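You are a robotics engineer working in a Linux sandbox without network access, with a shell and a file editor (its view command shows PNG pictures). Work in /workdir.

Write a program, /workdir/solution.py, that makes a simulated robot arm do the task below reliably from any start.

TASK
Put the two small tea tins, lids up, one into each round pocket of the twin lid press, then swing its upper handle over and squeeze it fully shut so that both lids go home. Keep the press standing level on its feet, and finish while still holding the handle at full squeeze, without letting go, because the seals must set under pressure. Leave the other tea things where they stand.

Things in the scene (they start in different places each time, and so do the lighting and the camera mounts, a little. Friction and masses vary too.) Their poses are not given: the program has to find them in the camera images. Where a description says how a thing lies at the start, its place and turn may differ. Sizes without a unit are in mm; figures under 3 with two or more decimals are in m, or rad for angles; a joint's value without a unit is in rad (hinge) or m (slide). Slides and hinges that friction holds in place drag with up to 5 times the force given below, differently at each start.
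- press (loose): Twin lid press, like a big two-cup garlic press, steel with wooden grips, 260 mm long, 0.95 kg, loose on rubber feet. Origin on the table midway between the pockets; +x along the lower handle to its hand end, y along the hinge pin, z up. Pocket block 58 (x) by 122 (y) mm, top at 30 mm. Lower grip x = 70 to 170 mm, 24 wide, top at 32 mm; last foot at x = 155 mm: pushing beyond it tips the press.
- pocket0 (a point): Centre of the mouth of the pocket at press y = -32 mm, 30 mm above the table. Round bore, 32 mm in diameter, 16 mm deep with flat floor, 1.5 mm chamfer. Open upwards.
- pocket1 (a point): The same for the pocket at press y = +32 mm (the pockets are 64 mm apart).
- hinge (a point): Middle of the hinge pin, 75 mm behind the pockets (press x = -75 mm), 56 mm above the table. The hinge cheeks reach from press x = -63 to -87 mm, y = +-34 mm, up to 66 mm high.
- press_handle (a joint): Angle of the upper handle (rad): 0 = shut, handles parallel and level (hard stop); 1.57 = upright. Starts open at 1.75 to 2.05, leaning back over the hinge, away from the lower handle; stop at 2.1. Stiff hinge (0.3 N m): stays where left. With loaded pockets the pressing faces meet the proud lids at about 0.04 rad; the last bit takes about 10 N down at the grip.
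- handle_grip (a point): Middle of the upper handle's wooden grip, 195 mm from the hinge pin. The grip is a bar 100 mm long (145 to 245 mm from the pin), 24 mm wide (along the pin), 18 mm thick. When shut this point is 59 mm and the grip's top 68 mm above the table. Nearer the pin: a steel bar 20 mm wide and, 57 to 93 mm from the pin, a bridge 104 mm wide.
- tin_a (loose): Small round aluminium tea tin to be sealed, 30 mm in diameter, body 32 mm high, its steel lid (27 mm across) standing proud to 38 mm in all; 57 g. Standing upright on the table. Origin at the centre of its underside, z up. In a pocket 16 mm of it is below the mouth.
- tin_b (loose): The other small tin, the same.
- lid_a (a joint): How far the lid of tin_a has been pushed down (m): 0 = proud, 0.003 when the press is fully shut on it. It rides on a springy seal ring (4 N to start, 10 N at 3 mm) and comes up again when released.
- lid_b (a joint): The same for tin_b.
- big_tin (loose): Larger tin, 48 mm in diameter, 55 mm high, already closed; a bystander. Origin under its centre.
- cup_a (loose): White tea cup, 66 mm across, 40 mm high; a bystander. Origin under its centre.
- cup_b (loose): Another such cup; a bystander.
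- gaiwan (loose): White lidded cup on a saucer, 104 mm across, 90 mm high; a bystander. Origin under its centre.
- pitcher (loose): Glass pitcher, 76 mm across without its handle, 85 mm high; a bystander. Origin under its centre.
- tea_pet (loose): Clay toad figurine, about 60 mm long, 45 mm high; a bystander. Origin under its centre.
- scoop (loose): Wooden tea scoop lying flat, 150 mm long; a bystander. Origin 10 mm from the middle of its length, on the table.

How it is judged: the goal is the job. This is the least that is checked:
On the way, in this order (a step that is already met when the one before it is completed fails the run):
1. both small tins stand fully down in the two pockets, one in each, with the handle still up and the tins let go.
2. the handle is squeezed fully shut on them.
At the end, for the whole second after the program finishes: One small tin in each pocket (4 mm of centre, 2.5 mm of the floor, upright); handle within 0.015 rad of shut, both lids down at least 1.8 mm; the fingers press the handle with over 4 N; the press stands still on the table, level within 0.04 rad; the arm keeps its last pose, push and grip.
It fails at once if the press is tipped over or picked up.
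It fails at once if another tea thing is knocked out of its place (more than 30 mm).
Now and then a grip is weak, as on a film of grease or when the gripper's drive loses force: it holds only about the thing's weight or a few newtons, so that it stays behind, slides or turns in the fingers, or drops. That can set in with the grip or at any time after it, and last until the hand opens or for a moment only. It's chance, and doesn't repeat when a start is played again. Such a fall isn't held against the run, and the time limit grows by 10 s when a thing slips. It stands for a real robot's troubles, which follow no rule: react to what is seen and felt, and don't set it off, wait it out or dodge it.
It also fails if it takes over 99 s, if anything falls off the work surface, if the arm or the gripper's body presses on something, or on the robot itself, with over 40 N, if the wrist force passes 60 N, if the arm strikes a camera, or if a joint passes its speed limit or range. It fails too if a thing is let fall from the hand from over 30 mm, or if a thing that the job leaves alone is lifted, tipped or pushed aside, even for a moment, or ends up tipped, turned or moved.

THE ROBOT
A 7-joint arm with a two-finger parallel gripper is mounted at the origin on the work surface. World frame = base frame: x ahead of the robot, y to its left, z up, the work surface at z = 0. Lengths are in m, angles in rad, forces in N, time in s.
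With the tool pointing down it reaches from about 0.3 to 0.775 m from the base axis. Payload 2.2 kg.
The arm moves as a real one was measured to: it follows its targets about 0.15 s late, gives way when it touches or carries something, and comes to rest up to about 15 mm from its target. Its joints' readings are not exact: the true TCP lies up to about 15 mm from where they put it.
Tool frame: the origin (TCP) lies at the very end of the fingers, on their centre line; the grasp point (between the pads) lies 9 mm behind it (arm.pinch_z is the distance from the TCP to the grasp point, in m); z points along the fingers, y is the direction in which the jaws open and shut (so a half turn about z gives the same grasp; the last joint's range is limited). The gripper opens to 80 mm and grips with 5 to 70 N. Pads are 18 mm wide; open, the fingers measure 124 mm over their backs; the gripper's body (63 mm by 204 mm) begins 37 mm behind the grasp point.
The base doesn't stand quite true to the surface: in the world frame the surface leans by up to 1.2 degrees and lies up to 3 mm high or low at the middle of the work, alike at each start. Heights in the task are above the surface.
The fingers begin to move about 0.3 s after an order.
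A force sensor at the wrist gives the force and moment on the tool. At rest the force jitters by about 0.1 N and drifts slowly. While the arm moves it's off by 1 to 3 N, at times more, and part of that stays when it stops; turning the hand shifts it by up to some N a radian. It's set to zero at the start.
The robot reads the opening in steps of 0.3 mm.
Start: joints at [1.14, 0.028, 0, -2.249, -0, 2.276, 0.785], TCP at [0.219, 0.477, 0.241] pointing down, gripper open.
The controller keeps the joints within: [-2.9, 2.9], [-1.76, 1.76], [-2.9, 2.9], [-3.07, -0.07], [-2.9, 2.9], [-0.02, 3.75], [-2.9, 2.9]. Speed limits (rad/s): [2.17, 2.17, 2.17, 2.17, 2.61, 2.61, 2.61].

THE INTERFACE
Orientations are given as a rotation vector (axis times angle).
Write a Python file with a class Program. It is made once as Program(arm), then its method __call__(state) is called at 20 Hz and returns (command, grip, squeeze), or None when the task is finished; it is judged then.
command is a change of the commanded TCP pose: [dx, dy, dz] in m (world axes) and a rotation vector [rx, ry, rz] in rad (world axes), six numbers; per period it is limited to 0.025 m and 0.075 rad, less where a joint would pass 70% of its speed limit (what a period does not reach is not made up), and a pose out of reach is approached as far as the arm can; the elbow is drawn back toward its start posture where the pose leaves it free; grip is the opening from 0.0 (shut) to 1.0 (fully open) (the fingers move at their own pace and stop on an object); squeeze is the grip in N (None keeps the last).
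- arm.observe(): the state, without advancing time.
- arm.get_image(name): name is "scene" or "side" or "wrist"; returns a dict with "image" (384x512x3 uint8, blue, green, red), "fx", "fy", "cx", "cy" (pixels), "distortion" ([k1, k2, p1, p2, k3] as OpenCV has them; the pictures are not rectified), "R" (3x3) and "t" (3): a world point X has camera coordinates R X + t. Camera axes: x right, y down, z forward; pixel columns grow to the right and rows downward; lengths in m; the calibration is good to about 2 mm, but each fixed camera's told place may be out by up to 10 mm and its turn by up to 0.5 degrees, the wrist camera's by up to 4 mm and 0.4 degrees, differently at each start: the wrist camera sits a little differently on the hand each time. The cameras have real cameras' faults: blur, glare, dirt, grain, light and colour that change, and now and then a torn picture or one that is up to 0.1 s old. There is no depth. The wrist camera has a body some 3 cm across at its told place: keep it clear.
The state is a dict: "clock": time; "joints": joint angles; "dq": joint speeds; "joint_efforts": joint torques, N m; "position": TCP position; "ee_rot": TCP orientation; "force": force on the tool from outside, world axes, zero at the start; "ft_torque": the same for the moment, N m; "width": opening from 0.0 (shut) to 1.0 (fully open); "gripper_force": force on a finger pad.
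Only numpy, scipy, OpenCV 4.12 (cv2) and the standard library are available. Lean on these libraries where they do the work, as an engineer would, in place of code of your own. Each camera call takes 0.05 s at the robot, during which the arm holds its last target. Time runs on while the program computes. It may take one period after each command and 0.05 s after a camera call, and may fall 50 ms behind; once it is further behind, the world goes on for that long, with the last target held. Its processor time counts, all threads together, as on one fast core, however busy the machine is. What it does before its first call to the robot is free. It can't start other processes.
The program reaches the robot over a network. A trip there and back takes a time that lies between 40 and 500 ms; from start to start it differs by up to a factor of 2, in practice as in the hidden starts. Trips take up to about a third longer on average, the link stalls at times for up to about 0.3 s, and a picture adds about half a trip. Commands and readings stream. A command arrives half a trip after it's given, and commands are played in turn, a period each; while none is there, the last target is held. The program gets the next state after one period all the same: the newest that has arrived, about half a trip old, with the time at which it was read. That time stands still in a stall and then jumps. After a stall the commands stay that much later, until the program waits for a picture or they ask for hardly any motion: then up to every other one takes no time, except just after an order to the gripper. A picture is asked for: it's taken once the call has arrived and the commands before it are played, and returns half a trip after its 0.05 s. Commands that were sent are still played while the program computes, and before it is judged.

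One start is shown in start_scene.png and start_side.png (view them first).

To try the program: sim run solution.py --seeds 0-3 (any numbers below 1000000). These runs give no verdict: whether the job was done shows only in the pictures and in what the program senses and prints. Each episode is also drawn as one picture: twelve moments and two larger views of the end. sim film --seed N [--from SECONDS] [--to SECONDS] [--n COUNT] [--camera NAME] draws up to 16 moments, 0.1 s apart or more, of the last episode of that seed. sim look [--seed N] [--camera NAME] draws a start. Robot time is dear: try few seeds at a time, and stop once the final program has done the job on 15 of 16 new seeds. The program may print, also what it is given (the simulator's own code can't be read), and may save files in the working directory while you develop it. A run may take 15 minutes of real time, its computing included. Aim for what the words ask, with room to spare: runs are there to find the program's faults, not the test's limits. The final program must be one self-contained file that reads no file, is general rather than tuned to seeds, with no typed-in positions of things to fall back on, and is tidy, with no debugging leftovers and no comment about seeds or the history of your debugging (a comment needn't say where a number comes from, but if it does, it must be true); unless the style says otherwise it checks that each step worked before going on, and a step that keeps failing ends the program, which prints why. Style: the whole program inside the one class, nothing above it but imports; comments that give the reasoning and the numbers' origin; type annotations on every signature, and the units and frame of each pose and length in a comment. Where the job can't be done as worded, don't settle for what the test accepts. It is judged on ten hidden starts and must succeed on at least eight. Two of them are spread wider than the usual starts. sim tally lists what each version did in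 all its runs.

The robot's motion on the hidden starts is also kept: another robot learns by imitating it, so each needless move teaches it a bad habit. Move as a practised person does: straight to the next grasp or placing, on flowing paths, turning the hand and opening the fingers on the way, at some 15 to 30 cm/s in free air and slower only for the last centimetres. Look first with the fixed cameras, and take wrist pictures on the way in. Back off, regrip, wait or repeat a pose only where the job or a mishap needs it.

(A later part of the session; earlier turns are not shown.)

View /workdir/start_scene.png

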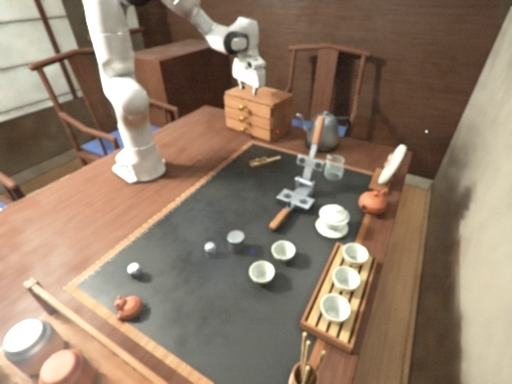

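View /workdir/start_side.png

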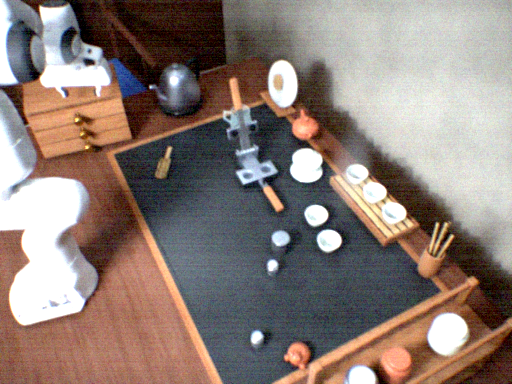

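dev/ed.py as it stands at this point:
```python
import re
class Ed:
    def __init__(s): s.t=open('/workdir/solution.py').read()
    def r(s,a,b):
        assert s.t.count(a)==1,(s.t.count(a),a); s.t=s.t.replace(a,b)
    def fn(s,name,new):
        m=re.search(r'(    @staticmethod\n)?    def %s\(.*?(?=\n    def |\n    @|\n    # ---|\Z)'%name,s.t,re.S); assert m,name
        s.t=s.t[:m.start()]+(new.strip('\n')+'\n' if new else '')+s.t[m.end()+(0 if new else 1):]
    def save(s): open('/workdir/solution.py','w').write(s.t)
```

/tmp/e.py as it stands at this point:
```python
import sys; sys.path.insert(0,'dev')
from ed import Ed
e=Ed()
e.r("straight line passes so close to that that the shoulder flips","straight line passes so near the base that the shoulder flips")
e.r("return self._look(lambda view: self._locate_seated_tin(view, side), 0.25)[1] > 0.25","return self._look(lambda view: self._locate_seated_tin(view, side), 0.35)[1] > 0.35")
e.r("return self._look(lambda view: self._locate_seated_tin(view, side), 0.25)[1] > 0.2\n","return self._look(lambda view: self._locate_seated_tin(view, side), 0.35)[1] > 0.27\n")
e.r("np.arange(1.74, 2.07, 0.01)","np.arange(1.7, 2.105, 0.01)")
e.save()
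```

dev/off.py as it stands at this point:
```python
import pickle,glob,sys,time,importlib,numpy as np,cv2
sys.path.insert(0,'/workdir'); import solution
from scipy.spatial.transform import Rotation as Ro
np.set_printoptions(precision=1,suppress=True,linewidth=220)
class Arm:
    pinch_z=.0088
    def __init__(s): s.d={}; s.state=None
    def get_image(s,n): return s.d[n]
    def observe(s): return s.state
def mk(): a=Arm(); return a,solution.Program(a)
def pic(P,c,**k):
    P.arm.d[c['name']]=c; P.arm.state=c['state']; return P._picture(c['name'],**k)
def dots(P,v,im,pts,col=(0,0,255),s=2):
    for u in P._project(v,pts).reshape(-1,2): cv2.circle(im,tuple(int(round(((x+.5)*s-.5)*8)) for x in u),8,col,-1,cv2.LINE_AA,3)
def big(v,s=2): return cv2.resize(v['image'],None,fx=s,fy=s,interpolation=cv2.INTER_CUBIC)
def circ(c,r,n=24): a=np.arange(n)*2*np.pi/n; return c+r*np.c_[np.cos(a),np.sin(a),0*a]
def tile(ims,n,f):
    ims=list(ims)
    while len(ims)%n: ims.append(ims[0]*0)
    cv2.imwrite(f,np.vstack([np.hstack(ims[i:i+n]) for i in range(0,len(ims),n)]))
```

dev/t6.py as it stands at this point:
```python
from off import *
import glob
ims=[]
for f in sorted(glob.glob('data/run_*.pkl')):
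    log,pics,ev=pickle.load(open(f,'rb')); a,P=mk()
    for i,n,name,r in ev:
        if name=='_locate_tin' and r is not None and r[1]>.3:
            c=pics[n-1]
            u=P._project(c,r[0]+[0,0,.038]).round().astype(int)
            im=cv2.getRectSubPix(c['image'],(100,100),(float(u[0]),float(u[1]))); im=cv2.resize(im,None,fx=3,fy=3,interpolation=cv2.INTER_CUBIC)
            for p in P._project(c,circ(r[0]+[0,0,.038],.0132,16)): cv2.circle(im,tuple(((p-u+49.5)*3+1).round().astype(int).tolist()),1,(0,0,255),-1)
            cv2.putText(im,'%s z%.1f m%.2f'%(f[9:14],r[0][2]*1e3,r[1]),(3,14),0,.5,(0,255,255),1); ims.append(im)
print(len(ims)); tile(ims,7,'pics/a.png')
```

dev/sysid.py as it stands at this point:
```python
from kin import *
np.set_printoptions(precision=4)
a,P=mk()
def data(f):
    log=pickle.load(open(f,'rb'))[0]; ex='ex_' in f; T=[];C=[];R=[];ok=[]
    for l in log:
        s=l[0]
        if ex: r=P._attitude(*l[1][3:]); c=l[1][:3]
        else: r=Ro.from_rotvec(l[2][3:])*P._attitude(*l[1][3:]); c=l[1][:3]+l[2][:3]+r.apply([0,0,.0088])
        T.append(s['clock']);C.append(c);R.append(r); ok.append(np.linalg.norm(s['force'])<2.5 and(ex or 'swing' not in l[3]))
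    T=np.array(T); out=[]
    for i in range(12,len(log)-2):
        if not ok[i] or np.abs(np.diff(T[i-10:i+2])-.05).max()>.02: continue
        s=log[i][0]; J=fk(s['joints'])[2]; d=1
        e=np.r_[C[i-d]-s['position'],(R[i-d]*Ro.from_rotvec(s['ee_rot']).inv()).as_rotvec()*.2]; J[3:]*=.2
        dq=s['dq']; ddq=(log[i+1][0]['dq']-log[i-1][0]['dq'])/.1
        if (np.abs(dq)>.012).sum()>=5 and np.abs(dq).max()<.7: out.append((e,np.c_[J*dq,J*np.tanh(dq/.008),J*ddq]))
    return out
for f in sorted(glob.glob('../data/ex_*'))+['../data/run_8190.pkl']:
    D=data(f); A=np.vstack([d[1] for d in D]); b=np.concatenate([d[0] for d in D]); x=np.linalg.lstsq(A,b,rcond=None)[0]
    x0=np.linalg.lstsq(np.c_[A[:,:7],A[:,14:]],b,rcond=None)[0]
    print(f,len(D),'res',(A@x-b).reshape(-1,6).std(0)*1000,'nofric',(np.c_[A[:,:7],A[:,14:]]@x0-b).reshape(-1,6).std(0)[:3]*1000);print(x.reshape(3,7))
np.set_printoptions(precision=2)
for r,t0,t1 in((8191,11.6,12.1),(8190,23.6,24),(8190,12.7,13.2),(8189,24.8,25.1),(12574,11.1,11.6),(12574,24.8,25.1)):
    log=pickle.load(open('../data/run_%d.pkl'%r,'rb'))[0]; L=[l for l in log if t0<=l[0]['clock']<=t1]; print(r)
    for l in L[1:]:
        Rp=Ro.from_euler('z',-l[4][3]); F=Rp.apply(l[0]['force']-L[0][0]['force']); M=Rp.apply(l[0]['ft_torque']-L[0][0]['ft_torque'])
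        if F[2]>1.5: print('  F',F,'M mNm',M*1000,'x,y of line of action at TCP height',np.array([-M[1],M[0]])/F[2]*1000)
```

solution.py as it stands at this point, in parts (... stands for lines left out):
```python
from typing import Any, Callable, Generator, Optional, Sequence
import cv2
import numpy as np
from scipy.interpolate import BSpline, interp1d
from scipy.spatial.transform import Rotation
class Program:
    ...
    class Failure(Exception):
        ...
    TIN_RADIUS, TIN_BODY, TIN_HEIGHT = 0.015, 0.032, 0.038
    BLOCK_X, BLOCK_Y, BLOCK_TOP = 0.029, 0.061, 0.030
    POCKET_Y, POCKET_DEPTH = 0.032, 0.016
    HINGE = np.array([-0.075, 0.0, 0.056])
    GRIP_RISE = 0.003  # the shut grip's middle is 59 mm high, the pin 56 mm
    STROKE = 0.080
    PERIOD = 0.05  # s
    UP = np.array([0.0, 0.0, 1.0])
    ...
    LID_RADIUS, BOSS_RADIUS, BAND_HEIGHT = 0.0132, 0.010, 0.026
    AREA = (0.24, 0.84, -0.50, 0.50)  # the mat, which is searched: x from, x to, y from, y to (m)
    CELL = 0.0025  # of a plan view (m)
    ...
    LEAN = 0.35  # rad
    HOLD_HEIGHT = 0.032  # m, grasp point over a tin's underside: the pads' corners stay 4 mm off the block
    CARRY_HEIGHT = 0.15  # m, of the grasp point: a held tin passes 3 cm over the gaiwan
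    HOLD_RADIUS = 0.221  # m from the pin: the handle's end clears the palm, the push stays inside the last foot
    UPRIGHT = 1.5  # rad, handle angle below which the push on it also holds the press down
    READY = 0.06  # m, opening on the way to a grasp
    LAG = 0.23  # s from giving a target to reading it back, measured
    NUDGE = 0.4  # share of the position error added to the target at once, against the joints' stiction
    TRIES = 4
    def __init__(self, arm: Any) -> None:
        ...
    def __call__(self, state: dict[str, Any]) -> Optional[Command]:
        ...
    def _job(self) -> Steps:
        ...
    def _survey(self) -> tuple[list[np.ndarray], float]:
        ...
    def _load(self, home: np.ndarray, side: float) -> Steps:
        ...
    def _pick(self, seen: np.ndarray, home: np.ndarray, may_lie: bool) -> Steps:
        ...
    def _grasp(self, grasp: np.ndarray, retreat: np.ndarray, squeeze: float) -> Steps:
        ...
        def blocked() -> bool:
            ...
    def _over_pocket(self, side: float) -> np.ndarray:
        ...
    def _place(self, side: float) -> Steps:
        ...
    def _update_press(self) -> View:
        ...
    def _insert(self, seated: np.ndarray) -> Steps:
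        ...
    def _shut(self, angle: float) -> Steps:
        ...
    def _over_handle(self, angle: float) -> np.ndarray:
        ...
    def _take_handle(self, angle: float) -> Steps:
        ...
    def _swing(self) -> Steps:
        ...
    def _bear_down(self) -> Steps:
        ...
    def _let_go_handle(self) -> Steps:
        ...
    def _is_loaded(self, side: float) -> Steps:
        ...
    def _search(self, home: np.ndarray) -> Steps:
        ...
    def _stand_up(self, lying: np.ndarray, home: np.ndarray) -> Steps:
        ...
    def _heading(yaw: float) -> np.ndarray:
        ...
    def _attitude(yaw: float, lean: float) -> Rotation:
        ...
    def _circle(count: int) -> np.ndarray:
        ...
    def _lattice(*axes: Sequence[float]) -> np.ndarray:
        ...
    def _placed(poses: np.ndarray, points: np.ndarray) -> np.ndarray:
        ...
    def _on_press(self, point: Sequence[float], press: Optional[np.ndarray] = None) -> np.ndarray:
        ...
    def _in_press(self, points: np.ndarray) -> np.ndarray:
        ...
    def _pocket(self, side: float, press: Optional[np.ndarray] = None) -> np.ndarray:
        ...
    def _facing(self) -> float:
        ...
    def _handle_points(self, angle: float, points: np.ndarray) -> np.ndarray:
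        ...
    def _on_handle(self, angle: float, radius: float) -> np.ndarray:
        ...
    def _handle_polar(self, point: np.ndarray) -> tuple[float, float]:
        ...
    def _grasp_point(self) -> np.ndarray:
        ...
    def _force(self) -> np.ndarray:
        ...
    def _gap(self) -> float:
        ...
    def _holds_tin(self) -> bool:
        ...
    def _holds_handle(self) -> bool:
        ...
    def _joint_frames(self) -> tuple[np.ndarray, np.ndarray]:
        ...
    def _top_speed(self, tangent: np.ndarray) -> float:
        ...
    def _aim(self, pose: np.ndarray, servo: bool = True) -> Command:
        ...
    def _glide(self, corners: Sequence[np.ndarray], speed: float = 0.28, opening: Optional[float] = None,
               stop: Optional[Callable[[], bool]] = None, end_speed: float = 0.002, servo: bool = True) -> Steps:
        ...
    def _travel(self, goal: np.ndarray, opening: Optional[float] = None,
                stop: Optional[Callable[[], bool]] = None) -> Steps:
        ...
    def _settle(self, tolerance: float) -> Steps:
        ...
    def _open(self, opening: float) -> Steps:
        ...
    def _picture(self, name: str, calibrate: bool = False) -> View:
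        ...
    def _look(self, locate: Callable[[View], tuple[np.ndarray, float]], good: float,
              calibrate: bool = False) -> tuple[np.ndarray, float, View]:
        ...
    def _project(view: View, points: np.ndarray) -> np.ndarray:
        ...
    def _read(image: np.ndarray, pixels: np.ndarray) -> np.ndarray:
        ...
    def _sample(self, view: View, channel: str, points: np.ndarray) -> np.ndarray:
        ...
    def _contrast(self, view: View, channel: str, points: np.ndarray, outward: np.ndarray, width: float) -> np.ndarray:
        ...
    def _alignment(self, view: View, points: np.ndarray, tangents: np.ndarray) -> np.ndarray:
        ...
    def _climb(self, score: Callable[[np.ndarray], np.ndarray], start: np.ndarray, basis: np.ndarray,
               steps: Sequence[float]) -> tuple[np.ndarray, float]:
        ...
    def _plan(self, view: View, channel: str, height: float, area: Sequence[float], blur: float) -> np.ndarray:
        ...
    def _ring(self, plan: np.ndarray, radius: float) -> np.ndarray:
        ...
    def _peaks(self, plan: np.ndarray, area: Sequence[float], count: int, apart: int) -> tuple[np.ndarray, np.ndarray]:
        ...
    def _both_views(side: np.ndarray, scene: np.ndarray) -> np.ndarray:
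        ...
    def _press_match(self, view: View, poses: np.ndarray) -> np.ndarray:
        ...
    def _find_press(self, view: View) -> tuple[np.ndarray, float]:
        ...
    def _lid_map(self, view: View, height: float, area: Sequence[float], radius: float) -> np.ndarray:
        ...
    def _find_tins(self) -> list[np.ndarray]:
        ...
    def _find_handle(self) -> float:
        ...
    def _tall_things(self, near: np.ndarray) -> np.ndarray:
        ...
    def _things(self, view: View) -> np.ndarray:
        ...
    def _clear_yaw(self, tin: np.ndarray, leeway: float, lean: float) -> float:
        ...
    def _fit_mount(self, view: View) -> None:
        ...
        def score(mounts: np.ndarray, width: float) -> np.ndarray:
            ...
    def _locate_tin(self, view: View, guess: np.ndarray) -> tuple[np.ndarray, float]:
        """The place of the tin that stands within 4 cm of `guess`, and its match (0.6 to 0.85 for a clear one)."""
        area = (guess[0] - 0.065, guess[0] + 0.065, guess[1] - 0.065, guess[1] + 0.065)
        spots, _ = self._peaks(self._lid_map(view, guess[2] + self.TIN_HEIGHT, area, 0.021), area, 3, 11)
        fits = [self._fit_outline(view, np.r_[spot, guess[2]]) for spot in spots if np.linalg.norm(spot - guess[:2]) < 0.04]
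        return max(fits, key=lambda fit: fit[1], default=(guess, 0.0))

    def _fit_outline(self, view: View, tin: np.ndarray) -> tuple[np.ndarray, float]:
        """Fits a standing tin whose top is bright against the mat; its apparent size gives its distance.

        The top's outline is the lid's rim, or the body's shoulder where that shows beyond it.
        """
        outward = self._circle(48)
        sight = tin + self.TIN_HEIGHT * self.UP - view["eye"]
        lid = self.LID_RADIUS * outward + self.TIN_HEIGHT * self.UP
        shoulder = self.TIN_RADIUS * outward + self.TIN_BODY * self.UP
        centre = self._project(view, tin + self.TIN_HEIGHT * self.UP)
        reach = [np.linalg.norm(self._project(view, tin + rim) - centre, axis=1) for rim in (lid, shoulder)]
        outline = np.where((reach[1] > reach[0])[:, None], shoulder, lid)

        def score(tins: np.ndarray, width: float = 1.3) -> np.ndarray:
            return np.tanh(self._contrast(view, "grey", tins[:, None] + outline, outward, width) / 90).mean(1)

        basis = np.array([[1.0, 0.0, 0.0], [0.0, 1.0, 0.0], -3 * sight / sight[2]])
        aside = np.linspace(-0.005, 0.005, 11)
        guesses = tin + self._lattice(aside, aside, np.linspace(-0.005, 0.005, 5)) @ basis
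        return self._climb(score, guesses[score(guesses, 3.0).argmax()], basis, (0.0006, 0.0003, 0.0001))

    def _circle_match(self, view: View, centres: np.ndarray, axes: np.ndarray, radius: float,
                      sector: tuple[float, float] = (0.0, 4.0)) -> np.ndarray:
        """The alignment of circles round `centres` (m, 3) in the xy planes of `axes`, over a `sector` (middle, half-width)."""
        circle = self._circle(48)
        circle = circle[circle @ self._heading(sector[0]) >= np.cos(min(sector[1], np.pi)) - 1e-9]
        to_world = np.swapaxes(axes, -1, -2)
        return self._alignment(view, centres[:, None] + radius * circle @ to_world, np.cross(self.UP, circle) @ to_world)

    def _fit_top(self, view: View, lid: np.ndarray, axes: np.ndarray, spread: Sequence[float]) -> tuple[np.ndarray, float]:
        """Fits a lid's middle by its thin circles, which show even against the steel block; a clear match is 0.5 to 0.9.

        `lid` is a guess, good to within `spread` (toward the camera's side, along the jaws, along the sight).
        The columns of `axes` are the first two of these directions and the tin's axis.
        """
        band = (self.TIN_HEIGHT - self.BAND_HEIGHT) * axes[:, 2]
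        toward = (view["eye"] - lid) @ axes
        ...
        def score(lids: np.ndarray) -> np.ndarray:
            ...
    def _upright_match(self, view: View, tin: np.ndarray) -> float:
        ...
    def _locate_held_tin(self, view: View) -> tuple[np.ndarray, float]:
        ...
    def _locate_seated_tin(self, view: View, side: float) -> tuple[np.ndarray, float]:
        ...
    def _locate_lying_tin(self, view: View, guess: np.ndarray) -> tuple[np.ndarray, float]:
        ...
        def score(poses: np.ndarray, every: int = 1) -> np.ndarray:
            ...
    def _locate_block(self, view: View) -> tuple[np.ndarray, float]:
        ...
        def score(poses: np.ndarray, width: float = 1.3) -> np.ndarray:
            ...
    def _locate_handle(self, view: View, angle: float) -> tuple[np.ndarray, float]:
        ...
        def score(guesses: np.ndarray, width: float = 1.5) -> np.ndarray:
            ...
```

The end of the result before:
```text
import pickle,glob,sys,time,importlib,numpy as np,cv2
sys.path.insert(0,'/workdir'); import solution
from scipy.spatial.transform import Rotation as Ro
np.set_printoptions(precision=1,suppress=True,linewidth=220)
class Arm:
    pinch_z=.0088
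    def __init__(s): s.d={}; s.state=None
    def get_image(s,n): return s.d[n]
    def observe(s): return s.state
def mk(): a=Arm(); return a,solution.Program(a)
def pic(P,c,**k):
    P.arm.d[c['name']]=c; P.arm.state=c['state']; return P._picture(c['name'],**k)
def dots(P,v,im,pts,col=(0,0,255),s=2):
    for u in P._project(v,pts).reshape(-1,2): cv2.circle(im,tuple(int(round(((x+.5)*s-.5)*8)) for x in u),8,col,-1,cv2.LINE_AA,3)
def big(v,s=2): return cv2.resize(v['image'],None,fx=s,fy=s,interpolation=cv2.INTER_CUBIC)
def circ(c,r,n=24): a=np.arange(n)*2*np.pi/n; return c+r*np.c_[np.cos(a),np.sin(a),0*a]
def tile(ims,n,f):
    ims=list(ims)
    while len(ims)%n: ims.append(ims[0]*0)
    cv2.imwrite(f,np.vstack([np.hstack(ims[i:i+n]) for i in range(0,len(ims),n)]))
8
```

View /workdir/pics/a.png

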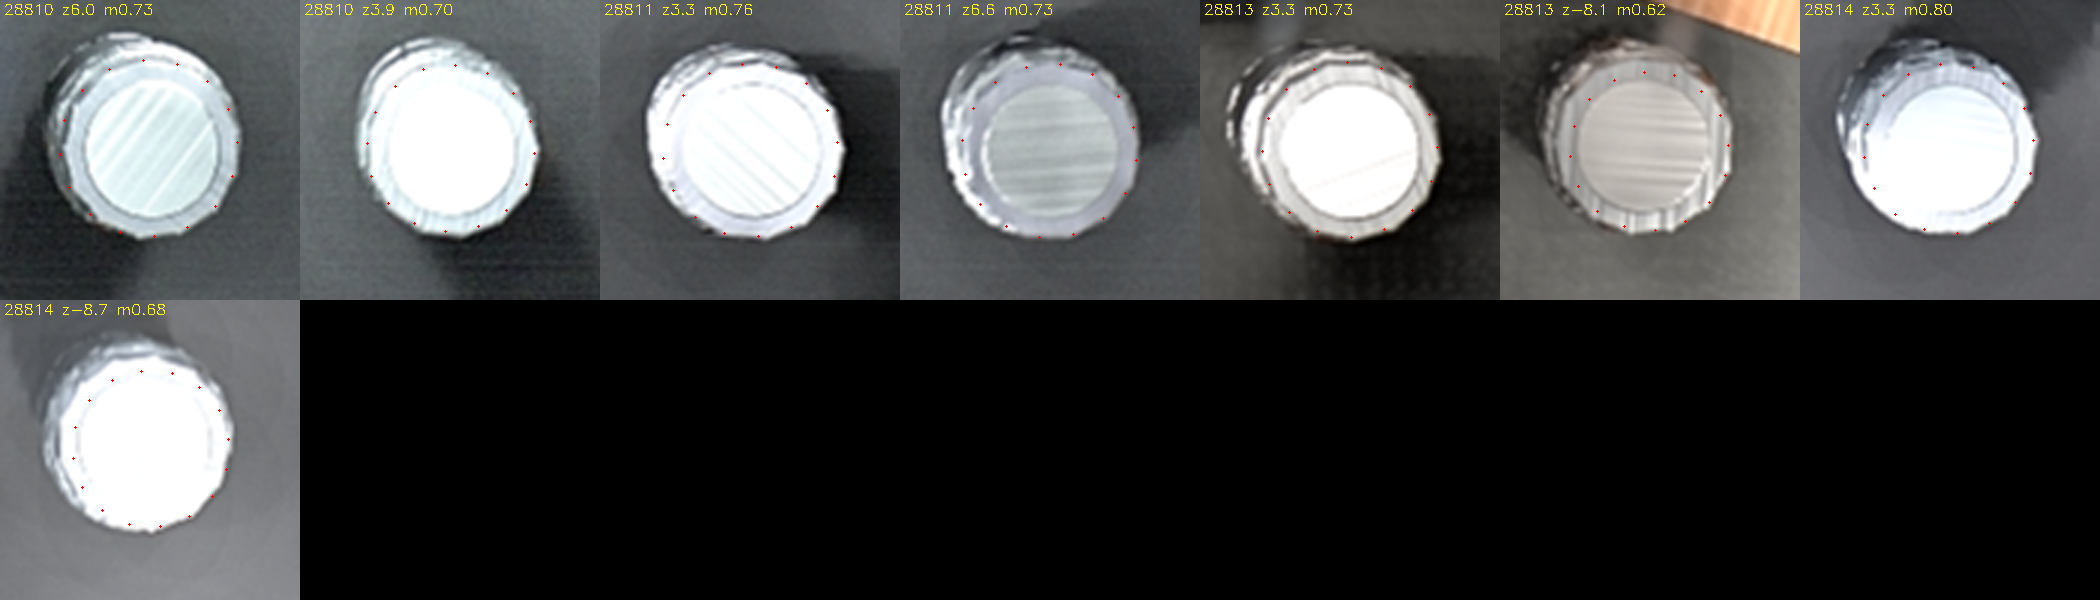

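```bash
cd /workdir; cat > /tmp/e.py <<'E'
import sys; sys.path.insert(0,'dev')
from ed import Ed
e=Ed()
e.fn('_fit_outline','''
    def _fit_outline(self, view: View, tin: np.ndarray) -> tuple[np.ndarray, float]:
        """Fits a standing tin whose top is bright against the mat; its apparent size gives its distance.

        The bright top ends at the lid's rim or, if that is lit, at the body's shoulder where it shows beyond
        the rim. The thin circles of the boss and the rim settle which it is.
        """
        outward = self._circle(48)
        sight = tin + self.TIN_HEIGHT * self.UP - view["eye"]
        lid = self.LID_RADIUS * outward + self.TIN_HEIGHT * self.UP
        shoulder = self.TIN_RADIUS * outward + self.TIN_BODY * self.UP
        centre = self._project(view, tin + self.TIN_HEIGHT * self.UP)
        reach = [np.linalg.norm(self._project(view, tin + rim) - centre, axis=1) for rim in (lid, shoulder)]
        outlines = lid, np.where((reach[1] > reach[0])[:, None], shoulder, lid)

        def brightness(tins: np.ndarray, width: float = 1.3) -> np.ndarray:
            steps = [self._contrast(view, "grey", tins[:, None] + outline, outward, width) for outline in outlines]
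            return np.tanh(np.maximum(*steps) / 90).mean(1)

        def score(tins: np.ndarray) -> np.ndarray:
            boss, rim = (self._circle_match(view, tins + self.TIN_HEIGHT * self.UP, np.eye(3), radius)
                         for radius in (self.BOSS_RADIUS, self.LID_RADIUS))
            return 0.5 * (brightness(tins) + boss) + 0.25 * rim

        basis = np.array([[1.0, 0.0, 0.0], [0.0, 1.0, 0.0], -3 * sight / sight[2]])
        aside, depths = np.linspace(-0.005, 0.005, 11), np.linspace(-0.005, 0.005, 11)
        guesses = tin + self._lattice(aside, aside, depths[::2]) @ basis
        rough = guesses[brightness(guesses, 3.0).argmax()]
        rough = rough + (tin[2] - rough[2]) * sight / sight[2]
        guesses = rough + self._lattice(0.4 * aside, 0.4 * aside, depths) @ basis
        return self._climb(score, guesses[score(guesses).argmax()], basis, (0.0003, 0.0001))
''')
e.save()
E
python3 /tmp/e.py; cat > dev/t6.py <<'E'
from off import *
import glob
ims=[]
for f in sorted(glob.glob('data/run_*.pkl')):
    log,pics,ev=pickle.load(open(f,'rb')); a,P=mk()
    names={e[2] for e in ev}
    for i,n,name,r in ev:
        if name in('_locate_tin','_fit_tin','_find_tin') and r is not None:
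            c=pics[n-1]; r0=r[0] if isinstance(r,tuple) else r
            v=dict(c); v['name']='side'; P.arm.d['side']=c; P.arm.state=c['state']; v=P._picture('side')
            t=time.process_time(); r=P._locate_tin(v,np.r_[r0[:2]+[.005,-.004],0]); t=time.process_time()-t
            print(f,r0*1e3,r[0]*1e3,round(r[1],2),round(t,3))
            u=P._project(c,r[0]+[0,0,.038]).round().astype(int)
            im=cv2.getRectSubPix(c['image'],(100,100),(float(u[0]),float(u[1]))); im=cv2.resize(im,None,fx=3,fy=3,interpolation=cv2.INTER_CUBIC)
            for rr in(.0132,.01):
              for p in P._project(c,circ(r[0]+[0,0,.038],rr,12)): cv2.circle(im,tuple(((p-u+49.5)*3+1).round().astype(int).tolist()),1,(0,0,255),-1)
            cv2.putText(im,'%s z%.1f m%.2f'%(f[9:14],r[0][2]*1e3,r[1]),(3,14),0,.5,(0,255,255),1); ims.append(im)
print(names,len(ims)); tile(ims,7,'pics/a.png')
E
python3 dev/t6.py; python3 -c "
import pickle
for p in (12570,16824,21544,8189): print({e[2] for e in pickle.load(open('data/run_%d.pkl'%p,'rb'))[2]})"
```

```text
data/run_12571.pkl [ 343.3 -251.5   -0.3] [ 343.4 -251.5   -0.6] 0.73 0.053
data/run_12571.pkl [ 610.9 -375.7    6.6] [ 611.1 -375.7    6.6] 0.62 0.029
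data/run_12574.pkl [ 435.8 -324.8    4.5] [ 435.3 -320.    16.2] 0.41 0.031
data/run_12574.pkl [ 569.3 -394.4    7.8] [ 569.4 -394.2    8.7] 0.41 0.052
data/run_16824.pkl [ 546.  -323.6    3.9] [ 545.2 -321.1   13.2] 0.53 0.028
data/run_16824.pkl [ 496.7 -407.5    5.4] [ 496.8 -407.4    6. ] 0.56 0.05
data/run_16825.pkl [ 436.3 -324.8    3.9] [ 435.7 -319.6   16.5] 0.42 0.051
data/run_16825.pkl [ 569.3 -394.     8.7] [ 569.4 -393.8    9.6] 0.42 0.027
data/run_16828.pkl [ 595.6 -232.4    1.5] [ 595.5 -232.6    2.7] 0.6 0.028
data/run_16828.pkl [ 516.7 -370.2    3.3] [ 516.6 -370.1    3.9] 0.7 0.029
data/run_16832.pkl [ 569.  -363.4    4.5] [ 569.1 -363.5    4.5] 0.63 0.029
data/run_16832.pkl [ 438.4 -414.2    4.8] [ 438.4 -414.2    5.1] 0.64 0.051
data/run_21544.pkl [ 387.8 -299.7    2.1] [ 387.9 -299.9    1.8] 0.59 0.029
data/run_21545.pkl [ 429.5 -331.     4.2] [ 426.7 -330.    15.9] 0.54 0.048
data/run_21546.pkl [ 492.2 -264.     3.3] [ 492.2 -264.     3.6] 0.63 0.027
data/run_21547.pkl [ 615.1 -306.9    8.4] [ 615.1 -306.9    8.7] 0.54 0.029
data/run_23333.pkl [ 592.6 -378.6   11.7] [ 592.5 -378.5   12. ] 0.58 0.049
data/run_23671.pkl [ 492.4 -200.     4.5] [ 492.4 -200.3    4.2] 0.61 0.03
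data/run_28810.pkl [ 595.7 -234.     6. ] [ 596.7 -233.8    3.6] 0.72 0.028
data/run_28810.pkl [ 515.8 -369.4    3.9] [ 515.8 -369.3    5.4] 0.63 0.028
data/run_28811.pkl [ 380.3 -348.3    3.3] [ 380.4 -348.2    4.5] 0.64 0.028
data/run_28811.pkl [ 522.  -423.7    6.6] [ 521.9 -423.5    7.5] 0.58 0.048
data/run_28813.pkl [ 592.3 -286.3    3.3] [ 592.7 -286.8    2.4] 0.8 0.029
data/run_28813.pkl [ 463.8 -469.3   -8.1] [ 467.2 -470.8    5.4] 0.58 0.054
data/run_28814.pkl [ 477.4 -206.3    3.3] [ 477.9 -206.9    1.8] 0.65 0.06
data/run_28814.pkl [ 624.7 -210.7   -8.7] [ 626.7 -207.     4.2] 0.54 0.031
data/run_8189.pkl [ 340.9 -249.2   -8.1] [ 340.9 -249.    -6.3] 0.72 0.077
data/run_8189.pkl [ 607.6 -372.4   -8.1] [ 605.5 -367.6    9. ] 0.67 0.051
data/run_8190.pkl [ 545.9 -322.6    4.5] [ 545.9 -322.4    6.9] 0.53 0.03
data/run_8190.pkl [ 496.8 -407.3    3.9] [ 496.8 -407.     6.6] 0.55 0.031
data/run_8191.pkl [ 432.5 -323.    -3.9] [ 429.1 -310.2   19.5] 0.53 0.034
data/run_8191.pkl [ 566.  -391.3   -5.1] [ 565.7 -386.2    9.9] 0.44 0.03
{'_locate_tin', '_locate_held_tin', '_bear_down', '_locate_block', '_pick', '_survey', '_insert', '_is_seated', '_locate_handle', '_swing'} 32
set()
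{'_locate_held_tin', '_locate_tin', '_locate_handle', '_is_seated', '_locate_block', '_survey', '_bear_down', '_swing', '_insert', '_pick'}
{'_pick', '_locate_tin', '_survey'}
{'_locate_held_tin', '_locate_tin', '_locate_handle', '_is_seated', '_locate_block', '_survey', '_bear_down', '_swing', '_insert', '_pick'}
```

View /workdir/pics/a.png

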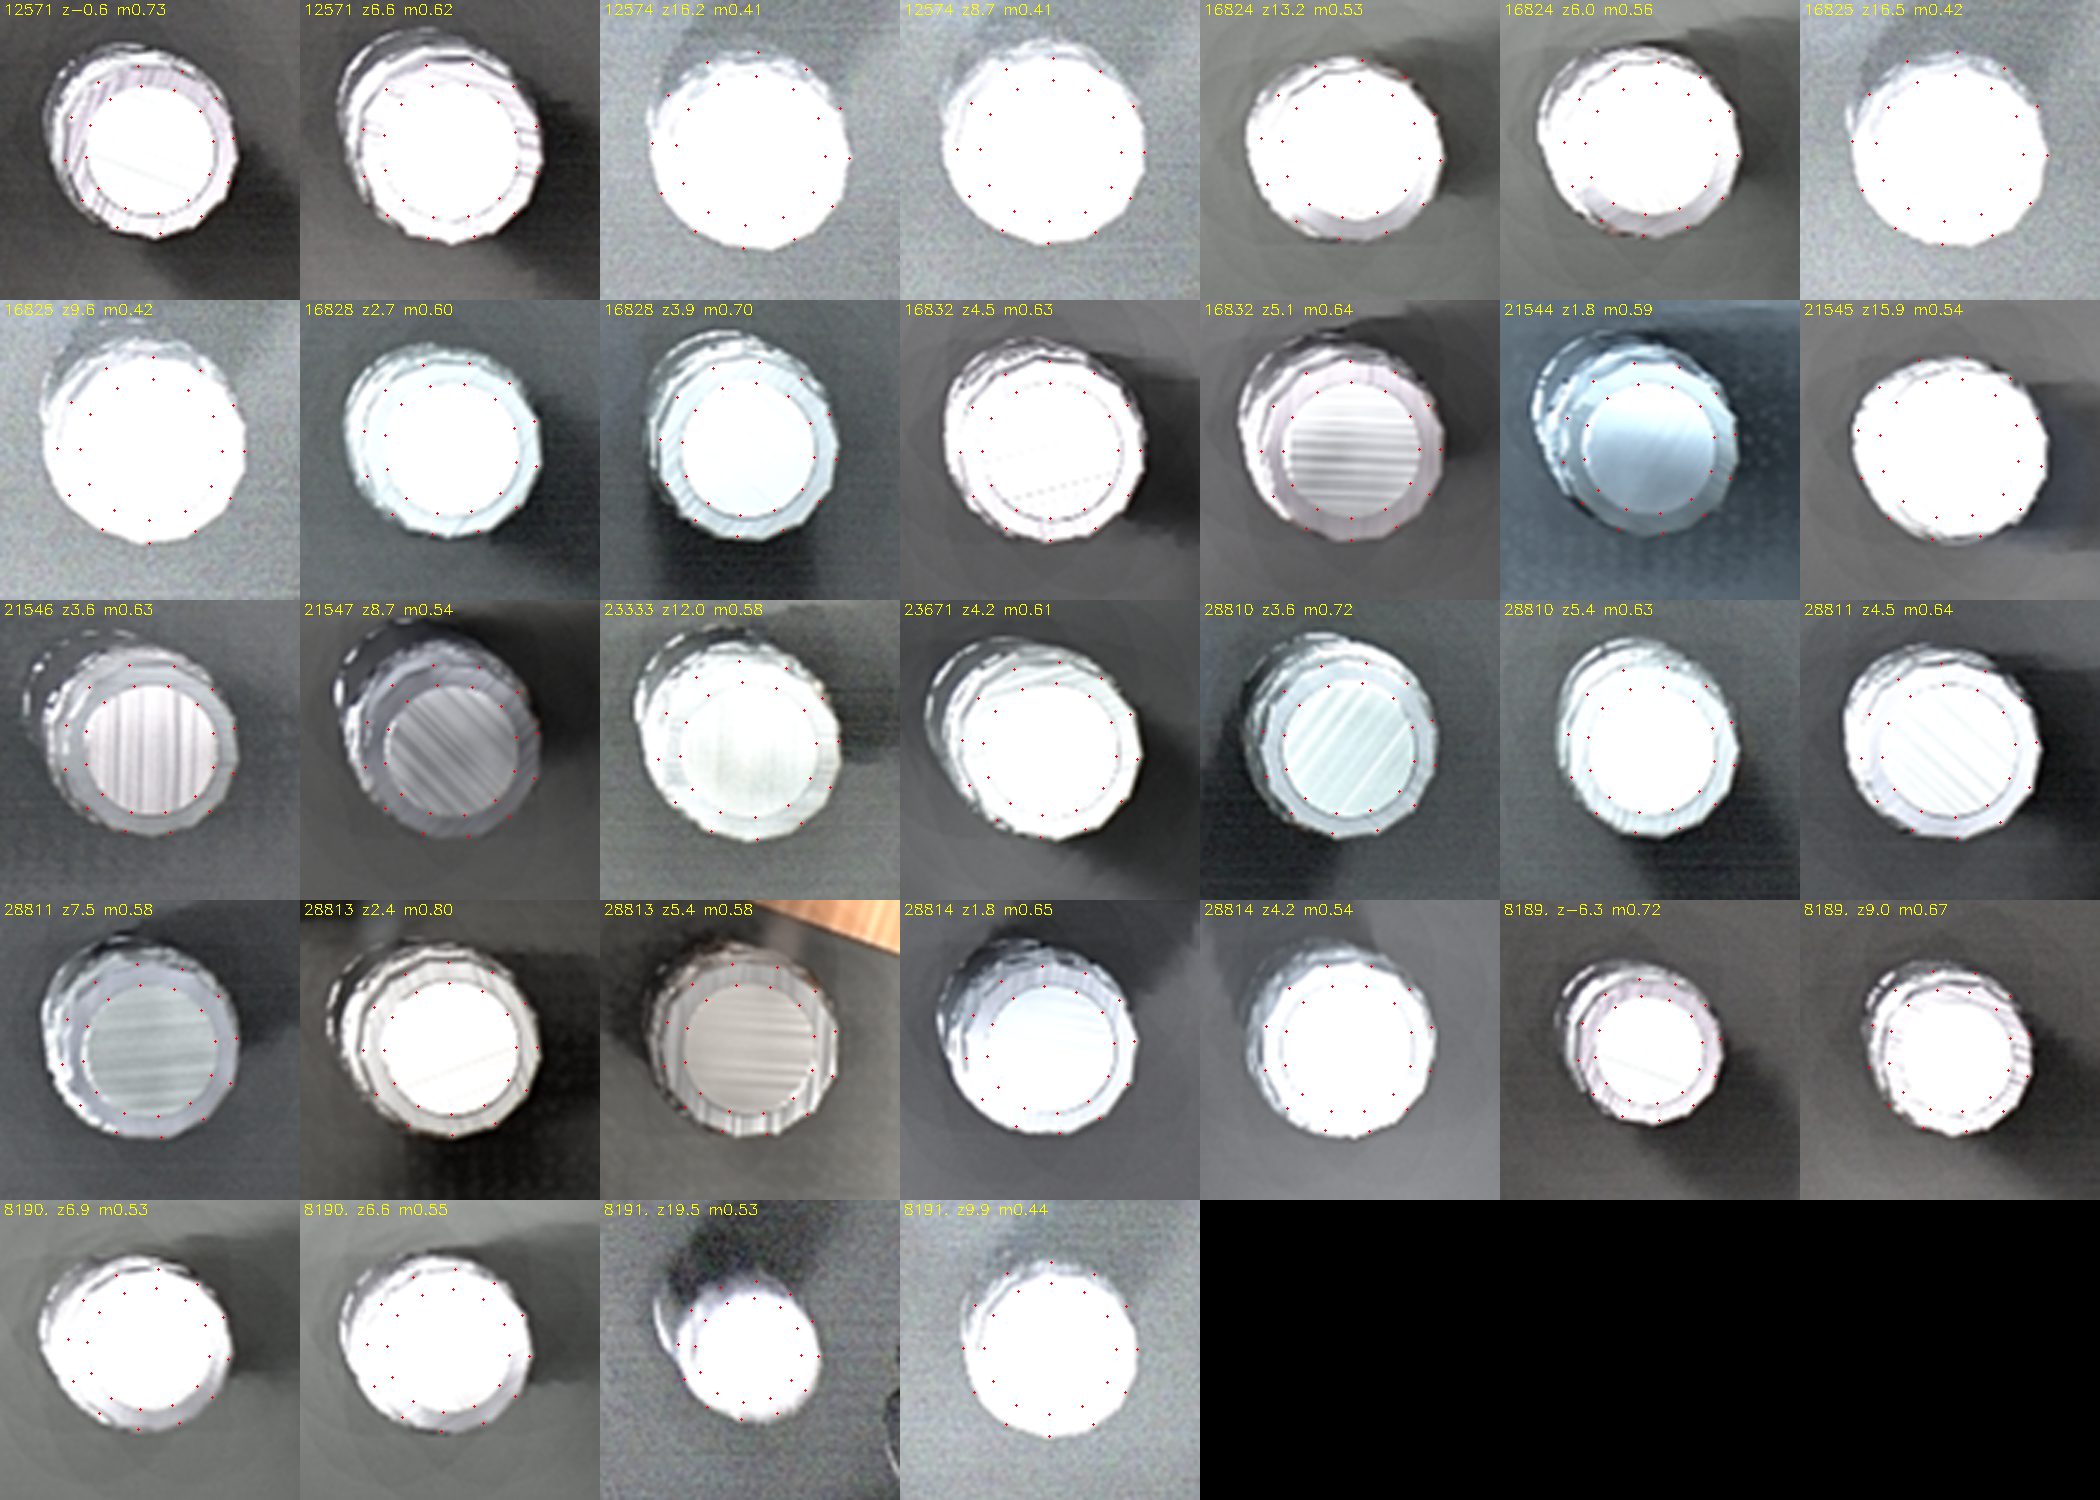

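```bash
cd /workdir; cat > /tmp/e.py <<'E'
import sys; sys.path.insert(0,'dev')
from ed import Ed
e=Ed()
e.r('''the rim. The thin circles of the boss and the rim settle which it is.''','''the rim. The two readings differ by 12 mm in height: the boss's thin circle decides between them or,
        where glare hides that, the height of the guess.''')
e.r('''            boss, rim = (self._circle_match(view, tins + self.TIN_HEIGHT * self.UP, np.eye(3), radius)
                         for radius in (self.BOSS_RADIUS, self.LID_RADIUS))
            return 0.5 * (brightness(tins) + boss) + 0.25 * rim
''','''            boss = self._circle_match(view, tins + self.TIN_HEIGHT * self.UP, np.eye(3), self.BOSS_RADIUS)
            return brightness(tins) + 0.7 * boss - ((tins[:, 2] - tin[2] - 0.002) / 0.04) ** 2
''')
e.save()
E
python3 /tmp/e.py; python3 dev/t6.py
```

```text
data/run_12571.pkl [ 343.3 -251.5   -0.3] [ 343.3 -251.4    0. ] 1.09 0.045
data/run_12571.pkl [ 610.9 -375.7    6.6] [ 611.  -375.8    6.3] 0.9 0.025
data/run_12574.pkl [ 435.8 -324.8    4.5] [ 435.8 -324.8    4.8] 0.6 0.026
data/run_12574.pkl [ 569.3 -394.4    7.8] [ 569.4 -394.5    7.5] 0.6 0.046
data/run_16824.pkl [ 546.  -323.6    3.9] [ 546.1 -323.5    5.1] 0.77 0.025
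data/run_16824.pkl [ 496.7 -407.5    5.4] [ 496.8 -407.5    5.7] 0.85 0.043
data/run_16825.pkl [ 436.3 -324.8    3.9] [ 436.5 -324.6    4.5] 0.59 0.046
data/run_16825.pkl [ 569.3 -394.     8.7] [ 569.5 -394.     8.7] 0.6 0.025
data/run_16828.pkl [ 595.6 -232.4    1.5] [ 595.5 -232.6    2.7] 0.89 0.024
data/run_16828.pkl [ 516.7 -370.2    3.3] [ 516.7 -370.2    3.6] 1.02 0.025
data/run_16832.pkl [ 569.  -363.4    4.5] [ 569.1 -363.5    4.5] 0.93 0.027
data/run_16832.pkl [ 438.4 -414.2    4.8] [ 438.4 -414.2    4.8] 0.92 0.047
data/run_21544.pkl [ 387.8 -299.7    2.1] [ 387.8 -299.9    1.8] 0.88 0.026
data/run_21545.pkl [ 429.5 -331.     4.2] [ 428.7 -329.9    8.4] 0.8 0.045
data/run_21546.pkl [ 492.2 -264.     3.3] [ 492.2 -264.     3.6] 0.94 0.026
data/run_21547.pkl [ 615.1 -306.9    8.4] [ 615.2 -307.1    8.1] 0.76 0.027
data/run_23333.pkl [ 592.6 -378.6   11.7] [ 592.6 -378.8   11.1] 0.86 0.047
data/run_23671.pkl [ 492.4 -200.     4.5] [ 492.4 -200.4    3.9] 0.9 0.028
data/run_28810.pkl [ 595.7 -234.     6. ] [ 596.7 -233.8    3.6] 1.06 0.027
data/run_28810.pkl [ 515.8 -369.4    3.9] [ 515.8 -369.3    5.4] 0.92 0.026
data/run_28811.pkl [ 380.3 -348.3    3.3] [ 380.3 -348.3    3.6] 0.96 0.028
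data/run_28811.pkl [ 522.  -423.7    6.6] [ 521.9 -423.9    6.3] 0.88 0.046
data/run_28813.pkl [ 592.3 -286.3    3.3] [ 592.7 -286.8    2.4] 1.15 0.027
data/run_28813.pkl [ 463.8 -469.3   -8.1] [ 467.2 -470.9    4.8] 0.84 0.045
data/run_28814.pkl [ 477.4 -206.3    3.3] [ 477.8 -206.8    2.1] 0.98 0.049
data/run_28814.pkl [ 624.7 -210.7   -8.7] [ 626.7 -207.1    3.9] 0.79 0.029
data/run_8189.pkl [ 340.9 -249.2   -8.1] [ 340.5 -248.8   -4.2] 1.05 0.07
data/run_8189.pkl [ 607.6 -372.4   -8.1] [ 607.3 -371.8   -3.9] 0.95 0.049
data/run_8190.pkl [ 545.9 -322.6    4.5] [ 546.  -322.7    5.7] 0.8 0.027
data/run_8190.pkl [ 496.8 -407.3    3.9] [ 496.7 -407.1    5.7] 0.85 0.028
data/run_8191.pkl [ 432.5 -323.    -3.9] [ 432.1 -319.     3.6] 0.76 0.03
data/run_8191.pkl [ 566.  -391.3   -5.1] [ 566.2 -390.6   -2.1] 0.61 0.029
{'_survey', '_swing', '_is_seated', '_insert', '_locate_held_tin', '_locate_handle', '_locate_tin', '_locate_block', '_bear_down', '_pick'} 32
```

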